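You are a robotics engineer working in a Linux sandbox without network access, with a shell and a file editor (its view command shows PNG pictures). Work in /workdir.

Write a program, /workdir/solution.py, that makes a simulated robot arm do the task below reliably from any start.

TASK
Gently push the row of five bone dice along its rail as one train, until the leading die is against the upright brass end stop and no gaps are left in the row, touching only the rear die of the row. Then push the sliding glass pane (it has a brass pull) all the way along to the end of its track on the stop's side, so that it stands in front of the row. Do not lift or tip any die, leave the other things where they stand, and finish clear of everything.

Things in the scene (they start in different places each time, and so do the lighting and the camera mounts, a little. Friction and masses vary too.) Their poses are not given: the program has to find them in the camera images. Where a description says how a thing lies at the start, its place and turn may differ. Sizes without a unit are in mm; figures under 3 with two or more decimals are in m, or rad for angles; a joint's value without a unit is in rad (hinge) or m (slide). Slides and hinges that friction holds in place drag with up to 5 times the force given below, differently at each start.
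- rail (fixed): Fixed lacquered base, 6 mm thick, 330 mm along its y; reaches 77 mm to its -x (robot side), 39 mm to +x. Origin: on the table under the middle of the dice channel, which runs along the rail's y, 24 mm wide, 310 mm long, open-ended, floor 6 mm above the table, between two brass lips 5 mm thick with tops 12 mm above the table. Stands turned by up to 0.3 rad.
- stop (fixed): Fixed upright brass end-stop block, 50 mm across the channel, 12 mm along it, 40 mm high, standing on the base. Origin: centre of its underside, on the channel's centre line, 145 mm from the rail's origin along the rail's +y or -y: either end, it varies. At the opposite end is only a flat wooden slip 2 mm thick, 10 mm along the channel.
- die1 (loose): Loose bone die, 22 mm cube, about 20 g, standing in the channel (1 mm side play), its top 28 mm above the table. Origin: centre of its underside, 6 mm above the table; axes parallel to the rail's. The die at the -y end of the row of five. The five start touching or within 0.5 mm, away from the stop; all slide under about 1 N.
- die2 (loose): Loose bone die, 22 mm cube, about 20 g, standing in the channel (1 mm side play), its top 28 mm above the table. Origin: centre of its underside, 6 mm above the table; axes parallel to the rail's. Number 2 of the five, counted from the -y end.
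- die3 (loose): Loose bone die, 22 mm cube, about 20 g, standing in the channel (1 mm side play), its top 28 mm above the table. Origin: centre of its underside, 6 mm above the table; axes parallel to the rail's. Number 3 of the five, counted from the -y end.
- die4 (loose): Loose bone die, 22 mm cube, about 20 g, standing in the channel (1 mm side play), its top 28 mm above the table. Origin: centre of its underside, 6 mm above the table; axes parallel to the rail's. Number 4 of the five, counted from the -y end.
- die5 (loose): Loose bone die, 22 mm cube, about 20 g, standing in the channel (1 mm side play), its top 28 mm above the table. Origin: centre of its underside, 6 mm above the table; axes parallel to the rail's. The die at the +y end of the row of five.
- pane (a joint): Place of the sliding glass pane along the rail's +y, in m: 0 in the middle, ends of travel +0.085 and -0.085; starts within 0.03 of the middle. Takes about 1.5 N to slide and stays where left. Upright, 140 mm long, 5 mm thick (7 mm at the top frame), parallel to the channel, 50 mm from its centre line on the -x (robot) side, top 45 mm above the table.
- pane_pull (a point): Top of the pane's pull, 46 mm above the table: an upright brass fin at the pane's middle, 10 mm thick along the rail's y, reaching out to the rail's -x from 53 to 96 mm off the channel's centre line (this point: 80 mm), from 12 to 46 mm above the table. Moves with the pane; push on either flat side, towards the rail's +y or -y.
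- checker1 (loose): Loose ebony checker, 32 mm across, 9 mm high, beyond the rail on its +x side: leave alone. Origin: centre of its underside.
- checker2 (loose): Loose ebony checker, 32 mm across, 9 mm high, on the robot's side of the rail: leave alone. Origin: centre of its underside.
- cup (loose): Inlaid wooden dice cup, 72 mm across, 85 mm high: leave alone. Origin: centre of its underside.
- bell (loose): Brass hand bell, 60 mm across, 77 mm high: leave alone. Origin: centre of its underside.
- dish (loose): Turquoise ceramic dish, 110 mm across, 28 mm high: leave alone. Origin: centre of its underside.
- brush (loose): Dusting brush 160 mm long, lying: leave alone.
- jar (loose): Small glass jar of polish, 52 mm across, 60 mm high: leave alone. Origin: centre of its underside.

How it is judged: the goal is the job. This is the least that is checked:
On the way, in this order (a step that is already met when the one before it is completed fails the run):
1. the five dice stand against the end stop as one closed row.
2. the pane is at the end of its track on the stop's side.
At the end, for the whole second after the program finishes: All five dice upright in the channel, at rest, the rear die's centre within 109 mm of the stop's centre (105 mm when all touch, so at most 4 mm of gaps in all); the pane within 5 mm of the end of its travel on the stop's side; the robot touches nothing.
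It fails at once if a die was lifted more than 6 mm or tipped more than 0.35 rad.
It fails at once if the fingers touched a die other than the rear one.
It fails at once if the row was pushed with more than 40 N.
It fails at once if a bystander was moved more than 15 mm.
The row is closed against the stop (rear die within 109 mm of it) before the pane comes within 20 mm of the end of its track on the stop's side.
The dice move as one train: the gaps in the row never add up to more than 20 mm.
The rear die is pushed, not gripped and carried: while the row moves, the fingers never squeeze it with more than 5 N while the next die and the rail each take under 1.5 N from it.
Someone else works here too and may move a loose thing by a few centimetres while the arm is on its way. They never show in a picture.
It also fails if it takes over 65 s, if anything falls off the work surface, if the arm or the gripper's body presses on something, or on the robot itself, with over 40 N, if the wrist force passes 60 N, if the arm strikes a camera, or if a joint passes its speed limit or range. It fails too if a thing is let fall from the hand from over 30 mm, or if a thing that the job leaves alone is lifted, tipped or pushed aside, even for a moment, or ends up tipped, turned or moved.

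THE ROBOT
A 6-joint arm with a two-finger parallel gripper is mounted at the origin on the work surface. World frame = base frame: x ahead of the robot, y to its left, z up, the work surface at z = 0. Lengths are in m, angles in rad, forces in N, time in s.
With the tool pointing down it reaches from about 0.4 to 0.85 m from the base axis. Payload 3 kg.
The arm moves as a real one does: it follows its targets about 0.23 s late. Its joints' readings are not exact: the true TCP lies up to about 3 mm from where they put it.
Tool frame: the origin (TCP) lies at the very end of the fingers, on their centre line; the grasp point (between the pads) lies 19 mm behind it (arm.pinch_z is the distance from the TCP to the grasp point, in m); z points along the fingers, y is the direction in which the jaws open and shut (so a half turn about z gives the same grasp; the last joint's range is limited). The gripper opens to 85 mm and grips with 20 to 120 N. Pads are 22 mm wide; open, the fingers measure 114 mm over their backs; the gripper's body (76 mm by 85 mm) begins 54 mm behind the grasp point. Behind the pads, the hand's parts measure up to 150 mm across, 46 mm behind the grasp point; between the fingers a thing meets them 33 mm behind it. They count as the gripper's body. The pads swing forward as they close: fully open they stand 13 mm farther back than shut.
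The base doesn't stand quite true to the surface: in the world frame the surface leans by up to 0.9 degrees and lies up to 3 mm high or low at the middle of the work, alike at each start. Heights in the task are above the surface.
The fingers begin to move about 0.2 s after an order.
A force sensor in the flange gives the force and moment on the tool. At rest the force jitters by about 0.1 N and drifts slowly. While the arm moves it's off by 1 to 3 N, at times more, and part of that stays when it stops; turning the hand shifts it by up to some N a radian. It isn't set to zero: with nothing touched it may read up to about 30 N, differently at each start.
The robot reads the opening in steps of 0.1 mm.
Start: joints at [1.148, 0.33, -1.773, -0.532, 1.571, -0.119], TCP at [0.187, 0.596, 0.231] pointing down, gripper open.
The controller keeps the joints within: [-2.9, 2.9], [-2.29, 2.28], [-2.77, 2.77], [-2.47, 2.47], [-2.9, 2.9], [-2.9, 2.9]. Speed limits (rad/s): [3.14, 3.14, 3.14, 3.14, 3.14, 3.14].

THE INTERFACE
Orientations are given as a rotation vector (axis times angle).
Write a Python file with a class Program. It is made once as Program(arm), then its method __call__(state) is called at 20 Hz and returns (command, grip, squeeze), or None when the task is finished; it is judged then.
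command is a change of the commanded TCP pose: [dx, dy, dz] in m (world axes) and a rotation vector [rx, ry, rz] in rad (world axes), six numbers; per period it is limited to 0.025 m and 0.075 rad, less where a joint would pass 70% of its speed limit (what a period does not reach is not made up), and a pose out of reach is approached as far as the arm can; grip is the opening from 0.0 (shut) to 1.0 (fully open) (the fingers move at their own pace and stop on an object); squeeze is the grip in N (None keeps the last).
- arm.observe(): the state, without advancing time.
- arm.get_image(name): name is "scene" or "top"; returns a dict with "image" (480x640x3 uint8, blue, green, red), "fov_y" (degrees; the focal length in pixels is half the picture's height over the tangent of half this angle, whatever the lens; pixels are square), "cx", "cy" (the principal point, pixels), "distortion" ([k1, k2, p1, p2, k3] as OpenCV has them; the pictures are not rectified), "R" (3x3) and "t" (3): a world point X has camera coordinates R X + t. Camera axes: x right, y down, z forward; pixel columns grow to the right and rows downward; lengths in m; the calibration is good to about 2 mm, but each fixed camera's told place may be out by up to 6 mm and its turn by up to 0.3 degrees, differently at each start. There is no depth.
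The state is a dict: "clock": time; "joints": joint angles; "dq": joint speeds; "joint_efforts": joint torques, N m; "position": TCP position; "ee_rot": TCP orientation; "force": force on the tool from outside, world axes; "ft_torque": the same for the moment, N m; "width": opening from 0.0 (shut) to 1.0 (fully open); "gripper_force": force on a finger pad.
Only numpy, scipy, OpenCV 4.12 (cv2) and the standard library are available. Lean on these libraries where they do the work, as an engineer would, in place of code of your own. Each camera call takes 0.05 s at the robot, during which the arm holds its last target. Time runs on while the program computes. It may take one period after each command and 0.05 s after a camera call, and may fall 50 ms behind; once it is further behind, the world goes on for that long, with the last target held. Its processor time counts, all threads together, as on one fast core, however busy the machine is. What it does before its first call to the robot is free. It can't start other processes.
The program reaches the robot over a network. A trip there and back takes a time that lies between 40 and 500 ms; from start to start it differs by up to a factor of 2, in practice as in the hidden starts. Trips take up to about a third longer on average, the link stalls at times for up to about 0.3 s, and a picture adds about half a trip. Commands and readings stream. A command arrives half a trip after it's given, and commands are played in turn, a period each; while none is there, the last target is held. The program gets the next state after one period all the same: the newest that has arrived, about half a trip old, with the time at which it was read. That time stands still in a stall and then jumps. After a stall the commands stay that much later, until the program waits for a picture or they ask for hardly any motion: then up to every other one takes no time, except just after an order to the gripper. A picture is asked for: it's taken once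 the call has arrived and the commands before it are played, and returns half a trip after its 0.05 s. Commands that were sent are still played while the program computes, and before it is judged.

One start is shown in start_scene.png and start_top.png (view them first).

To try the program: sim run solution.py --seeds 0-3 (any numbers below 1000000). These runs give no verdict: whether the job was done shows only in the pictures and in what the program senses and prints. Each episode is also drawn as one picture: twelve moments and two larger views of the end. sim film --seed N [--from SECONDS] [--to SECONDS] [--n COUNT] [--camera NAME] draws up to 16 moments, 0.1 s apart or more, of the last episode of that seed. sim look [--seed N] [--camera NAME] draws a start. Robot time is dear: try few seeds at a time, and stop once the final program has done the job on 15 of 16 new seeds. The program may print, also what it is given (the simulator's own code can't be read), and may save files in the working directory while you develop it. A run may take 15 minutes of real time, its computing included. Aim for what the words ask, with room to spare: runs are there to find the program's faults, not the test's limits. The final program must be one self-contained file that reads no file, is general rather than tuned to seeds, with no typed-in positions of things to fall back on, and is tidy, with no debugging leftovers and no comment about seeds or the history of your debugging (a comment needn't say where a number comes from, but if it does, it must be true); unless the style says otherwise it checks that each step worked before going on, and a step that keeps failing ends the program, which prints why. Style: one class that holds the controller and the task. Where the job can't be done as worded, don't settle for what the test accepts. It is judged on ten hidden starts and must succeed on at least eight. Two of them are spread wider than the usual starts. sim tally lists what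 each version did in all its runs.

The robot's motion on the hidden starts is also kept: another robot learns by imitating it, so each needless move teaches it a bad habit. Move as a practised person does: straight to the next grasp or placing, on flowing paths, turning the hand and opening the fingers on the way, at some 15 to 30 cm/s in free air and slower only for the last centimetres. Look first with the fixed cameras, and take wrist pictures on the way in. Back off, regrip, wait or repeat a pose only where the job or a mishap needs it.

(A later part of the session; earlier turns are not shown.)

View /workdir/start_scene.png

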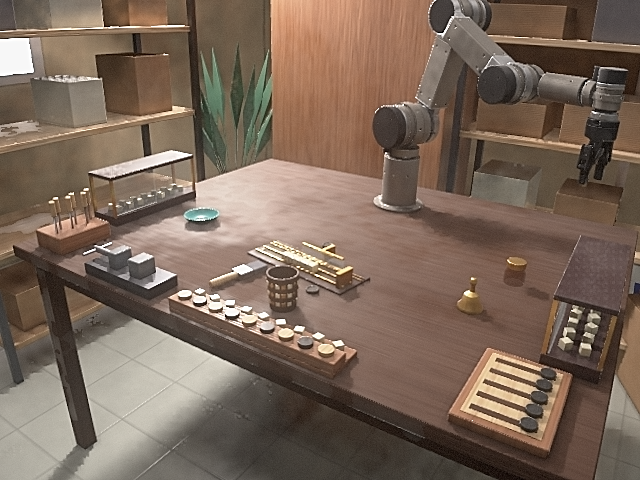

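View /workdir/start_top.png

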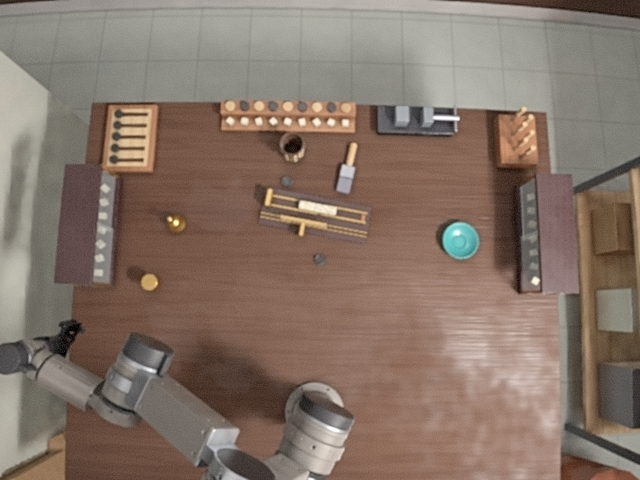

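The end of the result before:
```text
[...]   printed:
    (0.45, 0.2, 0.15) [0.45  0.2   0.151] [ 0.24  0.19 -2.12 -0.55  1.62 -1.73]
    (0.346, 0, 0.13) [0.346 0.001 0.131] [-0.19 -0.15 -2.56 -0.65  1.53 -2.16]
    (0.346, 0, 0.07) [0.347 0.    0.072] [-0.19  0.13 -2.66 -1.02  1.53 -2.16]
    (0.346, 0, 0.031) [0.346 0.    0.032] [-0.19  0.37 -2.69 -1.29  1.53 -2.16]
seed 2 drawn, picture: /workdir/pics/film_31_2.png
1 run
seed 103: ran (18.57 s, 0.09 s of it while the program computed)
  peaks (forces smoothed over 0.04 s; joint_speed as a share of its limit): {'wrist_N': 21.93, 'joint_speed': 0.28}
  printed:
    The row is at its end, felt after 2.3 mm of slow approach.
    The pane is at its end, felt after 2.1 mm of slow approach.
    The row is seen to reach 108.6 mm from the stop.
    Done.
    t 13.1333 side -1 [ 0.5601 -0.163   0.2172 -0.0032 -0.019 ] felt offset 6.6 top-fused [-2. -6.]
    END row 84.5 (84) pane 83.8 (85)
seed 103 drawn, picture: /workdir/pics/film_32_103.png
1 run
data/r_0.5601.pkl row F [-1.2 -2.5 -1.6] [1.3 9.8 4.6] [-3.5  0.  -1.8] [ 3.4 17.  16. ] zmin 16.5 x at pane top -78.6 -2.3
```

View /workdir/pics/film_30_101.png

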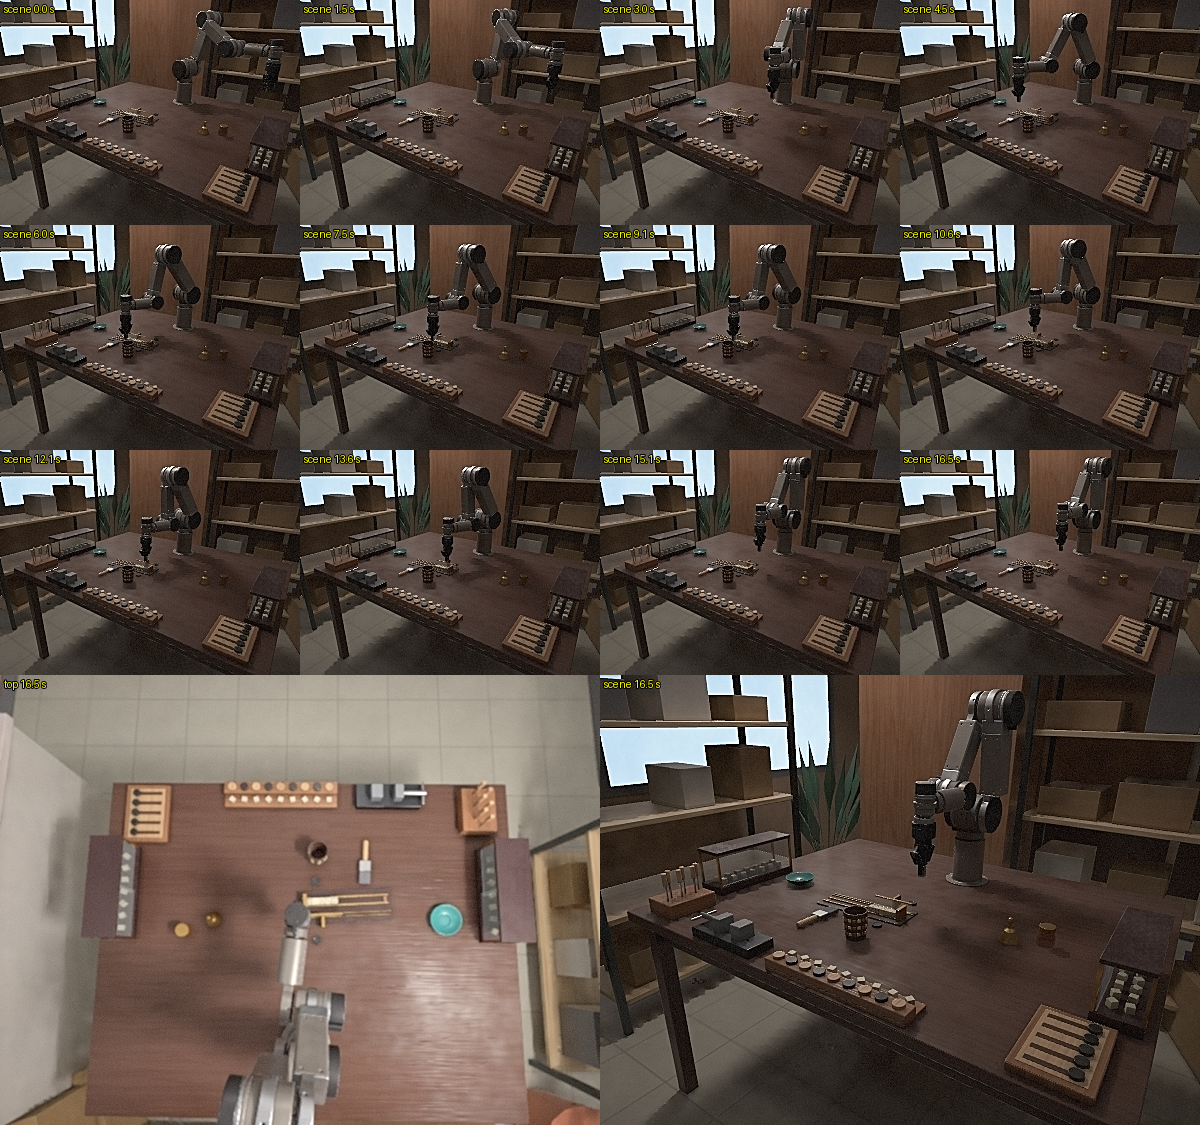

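```bash
cd /workdir; sed -n 1,275p solution.py; awk 'length>110' solution.py; sim run solution.py --seeds 200-205 | grep -v drawn
```

```text
"""Pushes a row of five dice against its end stop, then slides the glass pane in front of it.

A box model of the rail is fitted to the pictures of both fixed cameras. Both pushes are made
with the flat side of the shut fingers. The arm is stiff and answers late, so each contact is
predicted, and only the last millimetres are felt out with the wrist's force sensor.
"""
import cv2
import numpy as np
from numpy.lib.stride_tricks import sliding_window_view
from scipy.linalg import block_diag
from scipy.ndimage import gaussian_filter1d, map_coordinates, uniform_filter1d
from scipy.optimize import approx_fprime, least_squares
from scipy.signal import find_peaks
from scipy.spatial.transform import Rotation

MM = 1e-3
PERIOD = 0.05
PICTURE_AGE = 0.05      # how much older a picture is than the state that comes with it, s

# The work surface in the base frame, z = a + b x + c y, measured by touching it.
SURFACE = (0.0029, -0.0036, -0.0100)

# Rail coordinates in mm: across the channel, along it towards the stop, above the table.
STOP_CENTRE = 145
STOP_FACE = 139
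DIE = 22
ROW_LENGTH = 5 * DIE
ROW_REAR = STOP_FACE - ROW_LENGTH
PANE_END = 85
PULL_HALF = 5
PULL_ACROSS = -84
FINGER_HALF = 11        # from the TCP to the side of the pads
ROW_HEIGHT = 18.5       # fingertips near the dice's mid height, above the channel's lips
PULL_HEIGHT = 31
HOP_HEIGHT = 68         # clears the pane
TRAVEL_HEIGHT = 130     # clears the loose things on the table
ROW_RUN_UP = 45         # room behind the row, should someone have shifted it
PULL_RUN_UP = 20
DRAW_BACK = 18          # level retreat before rising, so that nothing is dragged up
SIGHT_ROOM = 90         # between the hand's axis and a line of sight that is to stay open
SURVEY_DOUBT = 16       # how far the cameras may misplace the rail
GAP_DOUBT = 4           # how far the gap seen before the stop may be out
PANE_DOUBT = 2.5        # how far the pane's end may be out, once the stop has been felt
CHANNEL_LINES = (-6, -3, 0, 3, 6)
EDGE_BLEED = 2          # how far the bright dice spread beyond their edges in a picture
MAX_GAPS = 2.5          # seen in a row that counts as closed

# The tool's axes in the rail's: pointing down, the jaws opening across the channel.
HAND_IN_RAIL = np.array([[0, 1, 0], [1, 0, 0], [0, 0, -1]])
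UPRIGHT_REACH = 0.39    # m; nearer to the base than this, the hand has to lean
WRIST_LEVER = 0.22      # m of reach gained per radian of lean
MAX_LEAN = 0.25

# Speeds in m/s, acceleration in m/s^2, forces in N.
TRAVEL_SPEED = 0.30
HOP_SPEED = 0.15
PUSH_SPEED = 0.06
EASE_SPEED = 0.02
FEEL_SPEED = 0.0035
ACCELERATION = 0.45
CONTACT_FORCE = 3.5
ROW_JAM_FORCE = 10.0
PANE_JAM_FORCE = 18.0
SQUEEZE = 20.0

ATTEMPTS = 3
LAST_ATTEMPT_BY = 36.0  # s

# A layout holds the rail's place and turn, and the row's and the pane's place along its +y.
X, Y, YAW, ROW, PANE = range(5)
FIT_STEP = np.array([MM, MM, 0.006, MM, MM])
MIN_RAIL_MATCH = 0.45
MAX_CAMERA_DISAGREEMENT = 0.035
OUTLIER_LEVEL = 30      # grey levels
SUPERSAMPLE = 4
N_PARTS = 9
N_COLOURS = 1 + 3 * N_PARTS     # the table, and three visible faces of each part
CORNERS = np.array([[i, j, k] for i in (0, 1) for j in (0, 1) for k in (0, 1)])
FACES = np.array([[(0, 1, 3, 2), (4, 5, 7, 6)],
                  [(0, 1, 5, 4), (2, 3, 7, 6)],
                  [(0, 2, 6, 4), (1, 3, 7, 5)]])


class Program:
    """The task and its controller. A step that fails raises RuntimeError with the reason."""

    def __init__(self, arm):
        self.arm = arm
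        self.state = arm.observe()
        self.target = np.array(self.state["position"], float)
        self.attitude = Rotation.from_rotvec(self.state["ee_rot"])
        self.home = self.target.copy()
        self.layout = None          # from both cameras
        self.top_layout = None      # as the top camera alone sees it
        self.top_shot = None
        self.side = None            # +1 if the stop is at the rail's +y end, else -1
        self.felt_offset = 0.0      # how much farther the stop was felt than seen, mm
        self.lean = 0.0             # of the hand about the rail's length, wrist away from the base
        self.row_closed = False
        self.pane_closed = False
        self.script = self.run()

    def __call__(self, state):
        self.state = state
        return next(self.script, None)

    # ---------------------------------------------------------------- the task

    def run(self):
        """Does the steps in turn; after a mishap, clears the view and takes up what is left."""
        for attempt in range(1, ATTEMPTS + 1):
            try:
                self.survey()
                if not self.row_closed:
                    yield from self.close_row()
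                if not self.pane_closed:
                    yield from self.close_pane()
                yield from self.withdraw()
                self.inspect_row()
                print("Done.")
                return
            except RuntimeError as mishap:
                yield from self.withdraw()
                if attempt == ATTEMPTS or self.state["clock"] > LAST_ATTEMPT_BY:
                    print(f"Giving up: {mishap}.")
                    return
                print(f"Looking again: {mishap}.")
                if not np.allclose(self.target, self.home):
                    yield from self.move(self.travel_legs(self.home))

    def close_row(self):
        """Comes down behind the rear die and pushes until the row bears on the stop."""
        closed = ROW_REAR - FINGER_HALF
        near, far = closed - SURVEY_DOUBT, closed + SURVEY_DOUBT
        behind = self.side * self.layout[ROW] / MM - ROW_LENGTH / 2 - FINGER_HALF
        landing = behind - ROW_RUN_UP
        self.lean = self.lean_for(0, landing, far)
        yield from self.move(self.travel_legs(self.point(0, landing, TRAVEL_HEIGHT))
                             + [(self.point(0, landing, ROW_HEIGHT), HOP_SPEED, 18 * MM),
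                                (self.point(0, landing + 20, ROW_HEIGHT), PUSH_SPEED, 0)],
                             end_speed=PUSH_SPEED)
        limit = self.resistance() + ROW_JAM_FORCE
        yield from self.move([(self.point(0, near - 4, ROW_HEIGHT), PUSH_SPEED, 0),
                              (self.point(0, near, ROW_HEIGHT), EASE_SPEED, 0)],
                             PUSH_SPEED, EASE_SPEED, limit)

        expected = self.predict_row_contact()
        if expected is not None and near < expected < far:
            near, far = expected - GAP_DOUBT, max(far, expected + GAP_DOUBT)
        else:
            print("The gap before the stop cannot be made out: going by touch.")
        felt = yield from self.push_home("row", 0, ROW_HEIGHT, near, far, limit, FEEL_SPEED)
        self.felt_offset = felt - closed
        self.row_closed = True

    def close_pane(self):
        """Hops over the pane to behind its pull and pushes it to the end of its track."""
        reach = PULL_HALF + FINGER_HALF - self.felt_offset
        landing = self.side * self.layout[PANE] / MM - reach - PULL_RUN_UP
        closed = PANE_END - reach
        self.lean = self.lean_for(PULL_ACROSS, landing, closed)
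        if self.hand_is_down():
            legs = self.rising_legs() + [(self.point(PULL_ACROSS, landing, HOP_HEIGHT), HOP_SPEED, 25 * MM)]
        else:
            legs = self.travel_legs(self.point(PULL_ACROSS, landing, TRAVEL_HEIGHT))
        legs += [(self.point(PULL_ACROSS, landing, PULL_HEIGHT), 0.7 * HOP_SPEED, 8 * MM),
                 (self.point(PULL_ACROSS, landing + 9, PULL_HEIGHT), PUSH_SPEED, 0)]
        yield from self.move(legs, end_speed=PUSH_SPEED)
        yield from self.push_home("pane", PULL_ACROSS, PULL_HEIGHT, closed - PANE_DOUBT,
                                  closed + PANE_DOUBT, self.resistance() + PANE_JAM_FORCE, PUSH_SPEED)
        self.pane_closed = True

    def push_home(self, name, across, height, near, far, limit, start_speed):
        """Pushes on until a firm stop is felt, which is due between near and far; returns where."""
        start = self.coordinates(self.target)[1]
        legs = [(self.point(across, along, height), speed, 0)
                for along, speed in ((near - 5, PUSH_SPEED), (near, EASE_SPEED), (far + 4, FEEL_SPEED))
                if along > start + 0.5]
        sliding = [self.resistance()]
        for target in self.trajectory(legs, start_speed, FEEL_SPEED):
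            clock = self.state["clock"]
            yield self.command(target)
            while self.state["clock"] == clock and self.coordinates(target)[1] > near:
                yield self.command(target)      # the link is stalled: do not feel on blindly
            along, force = self.coordinates(self.state["position"])[1], self.resistance()
            if force > limit or (along > near - 5 and force > np.median(sliding[-10:]) + CONTACT_FORCE):
                break
            if along < near:
                sliding.append(force)
        else:
            raise RuntimeError(f"the {name} met no stop")
        yield self.command(self.point(across, along - 0.5, height))
        if along < near - 1.5:
            raise RuntimeError(f"the {name} is stuck at least {near - along:.0f} mm before its end")
        print(f"The {name} is at its end, felt after {along - near:.1f} mm of slow approach.")
        return along

    def withdraw(self):
        """Takes the hand up and out of the top camera's line of sight to the rear die."""
        if self.hand_is_down():
            camera = self.coordinates(self.camera_place(self.top_shot))[1]
            sight = ROW_REAR + 0.4 * max(0.0, camera - ROW_REAR)    # up to the height of the wrist
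            clear = self.point(PULL_ACROSS, sight + SIGHT_ROOM, TRAVEL_HEIGHT)
            yield from self.move(self.rising_legs() + [(clear, TRAVEL_SPEED, 0)])

    def inspect_row(self):
        """Checks in a picture that the rear die has stayed where a closed row ends."""
        shot = self.arm.get_image("top")
        along = ROW_REAR + np.arange(-30, 15, 0.25)
        edge = along[np.argmax(self.brightening(shot, along))]
        _, camera_along, camera_height = self.coordinates(self.camera_place(shot))
        rear_face = max(0.0, DIE * (ROW_REAR - camera_along) / camera_height)
        gaps = ROW_REAR - (edge + EDGE_BLEED + rear_face)
        if gaps > MAX_GAPS:
            self.row_closed = False
            raise RuntimeError(f"the row has {gaps:.1f} mm of gaps")
        if gaps < -MAX_GAPS:
            print("The row's rear end cannot be made out: it is confirmed by touch only.")
        else:
            print(f"The row is seen to reach {ROW_LENGTH + gaps:.1f} mm from the stop.")

    # ---------------------------------------------------------------- motion

    def command(self, target, attitude=None):
        """The order that takes the commanded pose to the given one, fingers shut."""
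        attitude = self.attitude if attitude is None else attitude
        change = np.concatenate([target - self.target, (attitude * self.attitude.inv()).as_rotvec()])
        self.target, self.attitude = target, attitude
        return change, 0.0, SQUEEZE

    def move(self, legs, start_speed=0.0, end_speed=0.0, limit=np.inf):
        """Follows the legs, turning the side of the fingers to face along the rail on the way."""
        first = self.attitude
        leaning = Rotation.from_euler("y", self.lean).as_matrix()
        last = Rotation.from_matrix(self.rail_frame(self.layout)[0] @ leaning @ HAND_IN_RAIL)
        turn = (last * first.inv()).as_rotvec()
        targets = self.trajectory(legs, start_speed, end_speed)
        for count, target in enumerate(targets, 1):
            share = np.sin(np.pi / 2 * min(1.0, count / (0.75 * len(targets)))) ** 2
            yield self.command(target, Rotation.from_rotvec(share * turn) * first)
            if self.resistance() > limit:
                yield self.command(np.array(self.state["position"]))
                raise RuntimeError("something blocks the push")

    def travel_legs(self, goal):
        """Legs to a distant point, bowed outwards if the straight line passes too near the base."""
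        middle = (self.target + goal) / 2
        middle[:2] *= max(1.0, 0.5 / np.linalg.norm(middle[:2]))
        return [(middle, TRAVEL_SPEED, 0.2), (goal, TRAVEL_SPEED, 0.08)]

    def rising_legs(self):
        """Legs that take the fingers back from what they were pushing, and then up."""
        across, along, height = self.coordinates(self.target)
        return [(self.point(across, along - DRAW_BACK, height), PUSH_SPEED, 7 * MM),
                (self.point(across, along - DRAW_BACK, HOP_HEIGHT), HOP_SPEED, 25 * MM)]

    def lean_for(self, across, start, end):
        """The lean of the hand that keeps a stroke along the rail within reach."""
        nearest = min(np.linalg.norm(self.point(across, along, 0)[:2]) for along in np.linspace(start, end, 7))
        return np.clip((UPRIGHT_REACH - nearest) / WRIST_LEVER, 0.0, MAX_LEAN)

    def hand_is_down(self):
        """Whether the fingers are at pushing height."""
        return self.target[2] < HOP_HEIGHT * MM

    def trajectory(self, legs, start_speed, end_speed):
        """One target per period along legs of (end point, speed, rounding of the corner there)."""
        corners = np.array([self.target] + [leg[0] for leg in legs])
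        lengths = np.linalg.norm(np.diff(corners, axis=0), axis=1)
        headings = np.diff(corners, axis=0) / lengths[:, None]
        cuts = np.array([0.0] + [leg[2] for leg in legs[:-1]] + [0.0])
        room = np.minimum(1.0, 0.95 * lengths / (cuts[:-1] + cuts[1:] + 1e-9))
        starts = corners[:-1] + headings * (cuts[:-1] * room)[:, None]
        ends = corners[1:] - headings * (cuts[1:] * room)[:, None]

        nearest = min(np.linalg.norm(self.point(across, along, 0)[:2]) for along in np.linspace(start, end, 7))
        green = self.strip(shot, shot["image"][:, :, 1], self.top_layout, CHANNEL_LINES, self.side * along, 28)
seed 200: ran (15.07 s, 0.1 s of it while the program computed)
  peaks (forces smoothed over 0.04 s; joint_speed as a share of its limit): {'wrist_N': 21.94, 'joint_speed': 0.21}
  printed:
    The row is at its end, felt after 1.7 mm of slow approach.
    The pane is at its end, felt after 2.9 mm of slow approach.
    The row is seen to reach 109.7 mm from the stop.
    Done.
seed 201: ran (15.81 s, 0.11 s of it while the program computed)
  peaks (forces smoothed over 0.04 s; joint_speed as a share of its limit): {'wrist_N': 16.1, 'joint_speed': 0.25}
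  printed:
    The row is at its end, felt after 4.7 mm of slow approach.
    The pane is at its end, felt after 2.5 mm of slow approach.
    The row is seen to reach 110.8 mm from the stop.
    Done.
seed 202: ran (15.54 s, 0.11 s of it while the program computed)
  peaks (forces smoothed over 0.04 s; joint_speed as a share of its limit): {'wrist_N': 14.17, 'joint_speed': 0.27}
  printed:
    The row is at its end, felt after 3.6 mm of slow approach.
    The pane is at its end, felt after 2.9 mm of slow approach.
    The row is seen to reach 110.4 mm from the stop.
    Done.
seed 203: ran (16.32 s, 0.12 s of it while the program computed)
  peaks (forces smoothed over 0.04 s; joint_speed as a share of its limit): {'wrist_N': 10.64, 'joint_speed': 0.22}
  printed:
    The row is at its end, felt after 3.9 mm of slow approach.
    The pane is at its end, felt after 3.1 mm of slow approach.
    The row is seen to reach 111.5 mm from the stop.
    Done.
seed 204: ran (14.72 s, 0.08 s of it while the program computed)
  peaks (forces smoothed over 0.04 s; joint_speed as a share of its limit): {'wrist_N': 19.28, 'joint_speed': 0.27}
  printed:
    The row is at its end, felt after 5.1 mm of slow approach.
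    The pane is at its end, felt after 2.1 mm of slow approach.
    The row is seen to reach 109.2 mm from the stop.
    Done.
seed 205: ran (14.46 s, 0.1 s of it while the program computed)
  peaks (forces smoothed over 0.04 s; joint_speed as a share of its limit): {'wrist_N': 15.83, 'joint_speed': 0.28}
  printed:
    The row is at its end, felt after 3.3 mm of slow approach.
    The pane is at its end, felt after 2.1 mm of slow approach.
    The row is seen to reach 108.2 mm from the stop.
    Done.
6 run
```

```bash
cd /workdir; sim run solution.py --seeds 206-210 | grep -v drawn;  sim run solution.py --seeds 211-215 | grep -v drawn; sim tally; ls pics | grep _2[01][0-9].png; python3 -c "
import glob,cv2,numpy as np
T=[]
for s in range(200,216):
    f=glob.glob('pics/film_*_%d.png'%s)
    im=cv2.resize(cv2.imread(f[0])[835:975,220:420],None,fx=2.4,fy=2.4,interpolation=cv2.INTER_CUBIC) if f else np.zeros((336,480,3),np.uint8)
    cv2.putText(im,str(s),(5,20),0,.7,(0,255,0),2);T.append(im)
cv2.imwrite('a.png',np.vstack([np.hstack(T[k:k+4]) for k in range(0,16,4)]))"
```

View /workdir/a.png

```text
seed 206: ran (15.02 s, 0.09 s of it while the program computed)
  peaks (forces smoothed over 0.04 s; joint_speed as a share of its limit): {'wrist_N': 15.34, 'joint_speed': 0.22}
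  printed:
    The row is at its end, felt after 2.9 mm of slow approach.
    The pane is at its end, felt after 3.0 mm of slow approach.
    The row is seen to reach 110.8 mm from the stop.
    Done.
seed 207: ran (15.14 s, 0.1 s of it while the program computed)
  peaks (forces smoothed over 0.04 s; joint_speed as a share of its limit): {'wrist_N': 20.53, 'joint_speed': 0.3}
  printed:
    The row is at its end, felt after 2.5 mm of slow approach.
    The pane is at its end, felt after 1.9 mm of slow approach.
    The row is seen to reach 109.2 mm from the stop.
    Done.
seed 208: ran (14.99 s, 0.09 s of it while the program computed)
  peaks (forces smoothed over 0.04 s; joint_speed as a share of its limit): {'wrist_N': 15.41, 'joint_speed': 0.24}
  printed:
    The row is at its end, felt after 3.8 mm of slow approach.
    The pane is at its end, felt after 2.2 mm of slow approach.
    The row is seen to reach 110.5 mm from the stop.
    Done.
seed 209: ran (15.12 s, 0.14 s of it while the program computed)
  peaks (forces smoothed over 0.04 s; joint_speed as a share of its limit): {'wrist_N': 18.47, 'joint_speed': 0.21}
  printed:
    The row is at its end, felt after 4.3 mm of slow approach.
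    The pane is at its end, felt after 2.3 mm of slow approach.
    The row is seen to reach 109.2 mm from the stop.
    Done.
seed 210: ran (14.76 s, 0.1 s of it while the program computed)
  peaks (forces smoothed over 0.04 s; joint_speed as a share of its limit): {'wrist_N': 17.47, 'joint_speed': 0.26}
  printed:
    The row is at its end, felt after 4.2 mm of slow approach.
    The pane is at its end, felt after 2.9 mm of slow approach.
    The row is seen to reach 108.8 mm from the stop.
    Done.
5 run
seed 211: ran (15.55 s, 0.15 s of it while the program computed)
  peaks (forces smoothed over 0.04 s; joint_speed as a share of its limit): {'wrist_N': 21.88, 'joint_speed': 0.26}
  printed:
    The row is at its end, felt after 2.6 mm of slow approach.
    The pane is at its end, felt after 2.4 mm of slow approach.
    The row is seen to reach 108.5 mm from the stop.
    Done.
seed 212: ran (15.12 s, 0.12 s of it while the program computed)
  peaks (forces smoothed over 0.04 s; joint_speed as a share of its limit): {'wrist_N': 14.69, 'joint_speed': 0.28}
  printed:
    The row is at its end, felt after 2.7 mm of slow approach.
    The pane is at its end, felt after 2.5 mm of slow approach.
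    The row is seen to reach 108.9 mm from the stop.
    Done.
seed 213: ran (15.03 s, 0.15 s of it while the program computed)
  peaks (forces smoothed over 0.04 s; joint_speed as a share of its limit): {'wrist_N': 17.08, 'joint_speed': 0.22}
  printed:
    The row is at its end, felt after 3.4 mm of slow approach.
    The pane is at its end, felt after 1.8 mm of slow approach.
    The row is seen to reach 109.8 mm from the stop.
    Done.
seed 214: ran (15.86 s, 0.12 s of it while the program computed)
  peaks (forces smoothed over 0.04 s; joint_speed as a share of its limit): {'wrist_N': 16.47, 'joint_speed': 0.27}
  printed:
    The row is at its end, felt after 2.5 mm of slow approach.
    The pane is at its end, felt after 2.8 mm of slow approach.
    The row is seen to reach 109.8 mm from the stop.
    Done.
seed 215: ran (15.35 s, 0.09 s of it while the program computed)
  peaks (forces smoothed over 0.04 s; joint_speed as a share of its limit): {'wrist_N': 18.95, 'joint_speed': 0.28}
  printed:
    The row is at its end, felt after 2.7 mm of slow approach.
    The pane is at its end, felt after 2.6 mm of slow approach.
    The row is seen to reach 108.5 mm from the stop.
    Done.
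5 run
version 1, grab.py: 12 runs, on seeds 0-11; peak wrist force 0 N, highest fall 0 mm, largest shift of a thing to be left alone 0 mm
version 2, probe.py: 3 runs, on seeds 5-6,9; peak wrist force 61 N, highest fall 0 mm, largest shift of a thing to be left alone 0 mm
version 3, probe2.py: 1 runs, on seeds 3; peak wrist force 27 N, highest fall 0 mm, largest shift of a thing to be left alone 0 mm
version 4, dev.py: 4 runs, on seeds 0-2,4; peak wrist force 18 N, highest fall 0 mm, largest shift of a thing to be left alone 0 mm
version 5, dev.py: 5 runs, on seeds 0,2,6-7,10; peak wrist force 19 N, highest fall 0 mm, largest shift of a thing to be left alone 0 mm
version 6, probe3.py: 1 runs, on seeds 2; peak wrist force 1 N, highest fall 0 mm, largest shift of a thing to be left alone 0 mm
version 7, solution.py: 4 runs, on seeds 100-103; peak wrist force 21 N, highest fall 0 mm, largest shift of a thing to be left alone 0 mm
version 8, probe3.py: 1 runs, on seeds 2; peak wrist force 1 N, highest fall 0 mm, largest shift of a thing to be left alone 0 mm
version 9, dev.py: 1 runs, on seeds 103; peak wrist force 22 N, highest fall 0 mm, largest shift of a thing to be left alone 0 mm
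version 10, solution.py as it stands: 16 runs, on seeds 200-215; peak wrist force 22 N, highest fall 0 mm, largest shift of a thing to be left alone 0 mm
film_38_200.png
film_38_201.png
film_38_202.png
film_38_203.png
film_38_204.png
film_38_205.png
film_43_206.png
film_43_207.png
film_43_208.png
film_43_209.png
film_43_210.png
film_48_211.png
film_48_212.png
film_48_213.png
film_48_214.png
film_48_215.png
```

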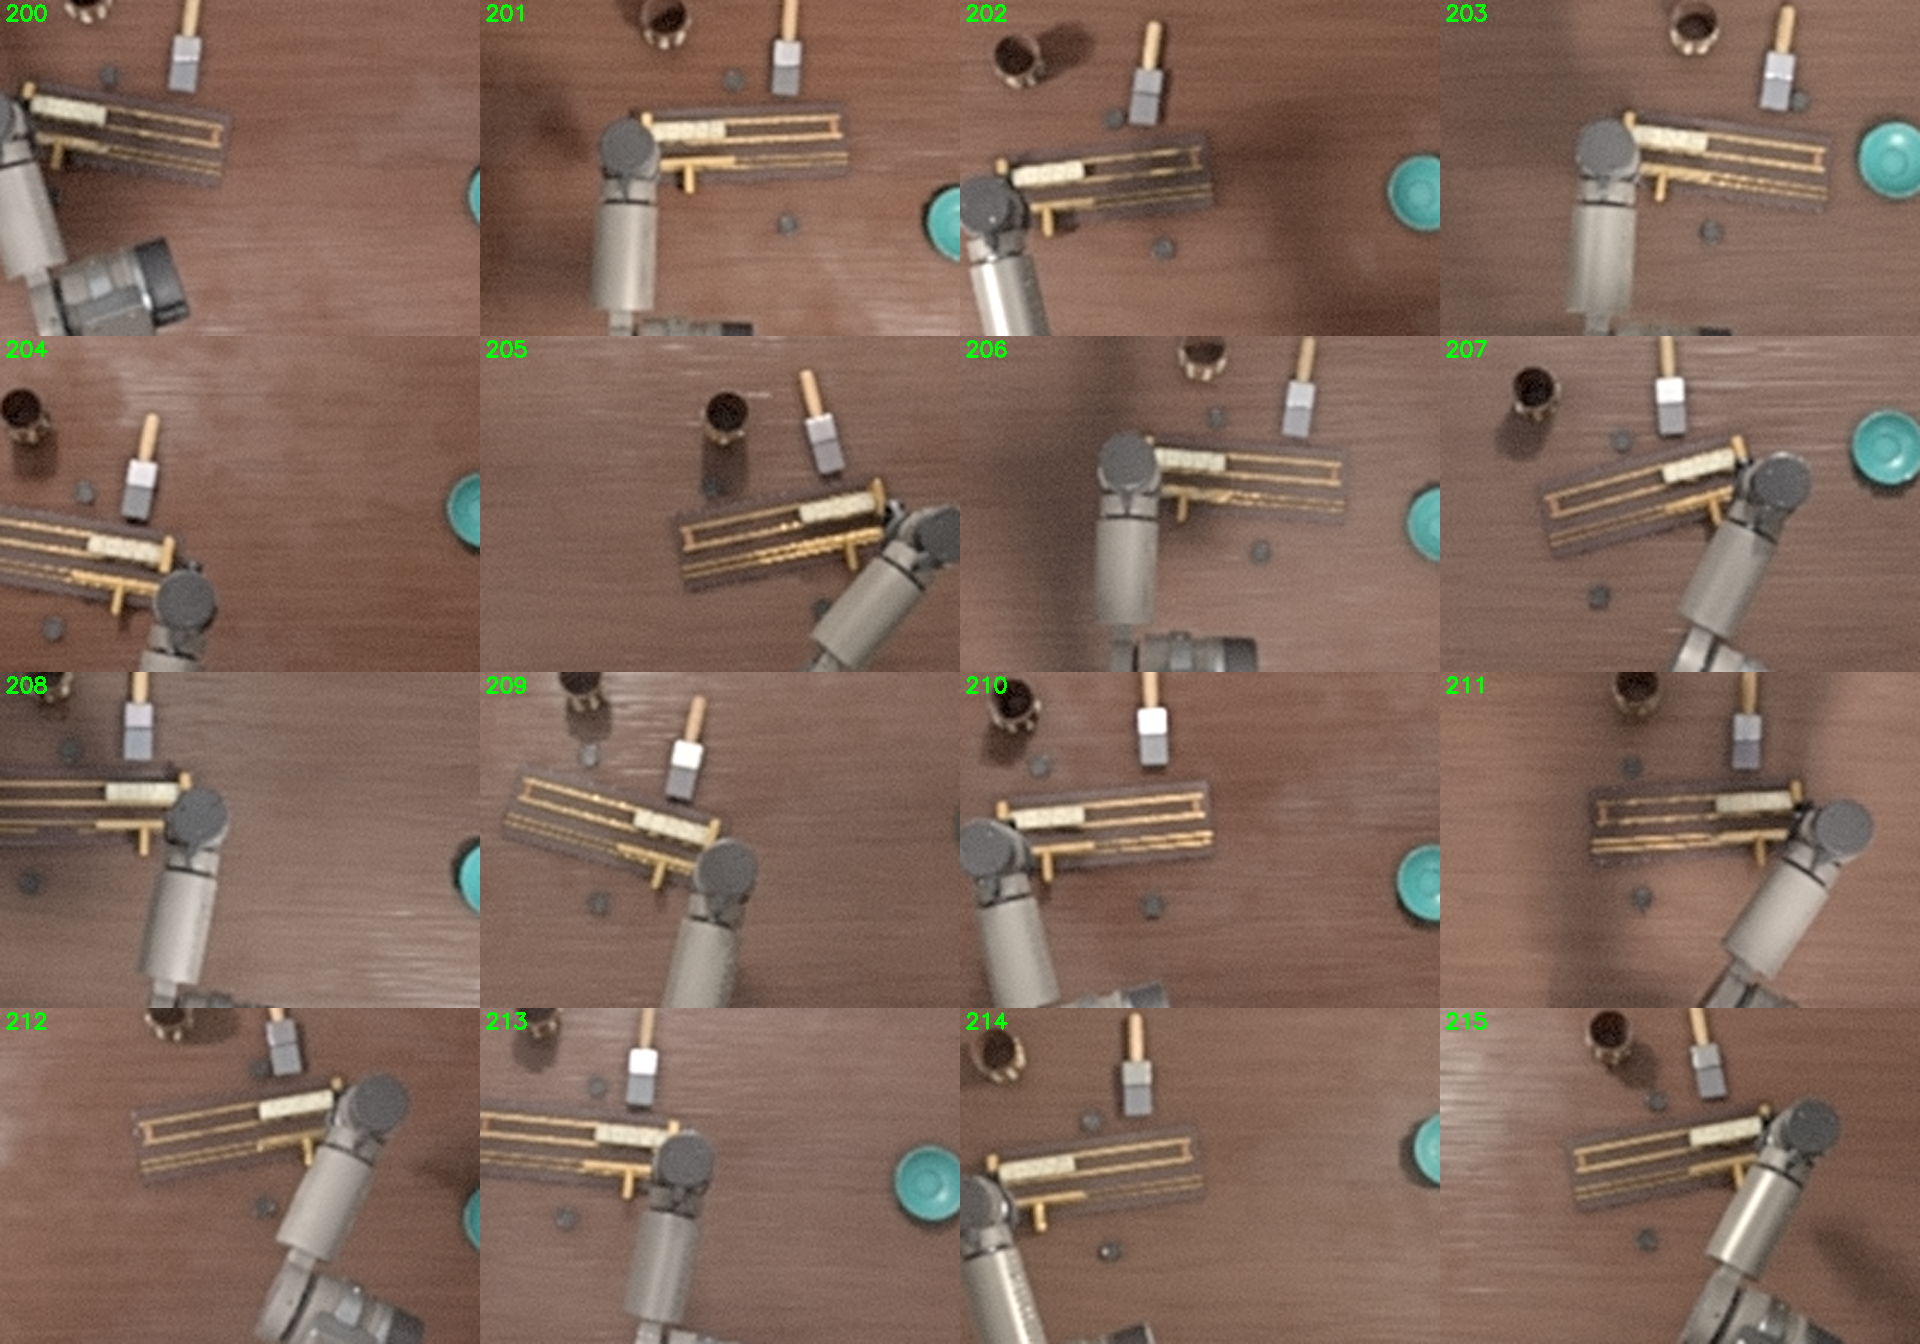

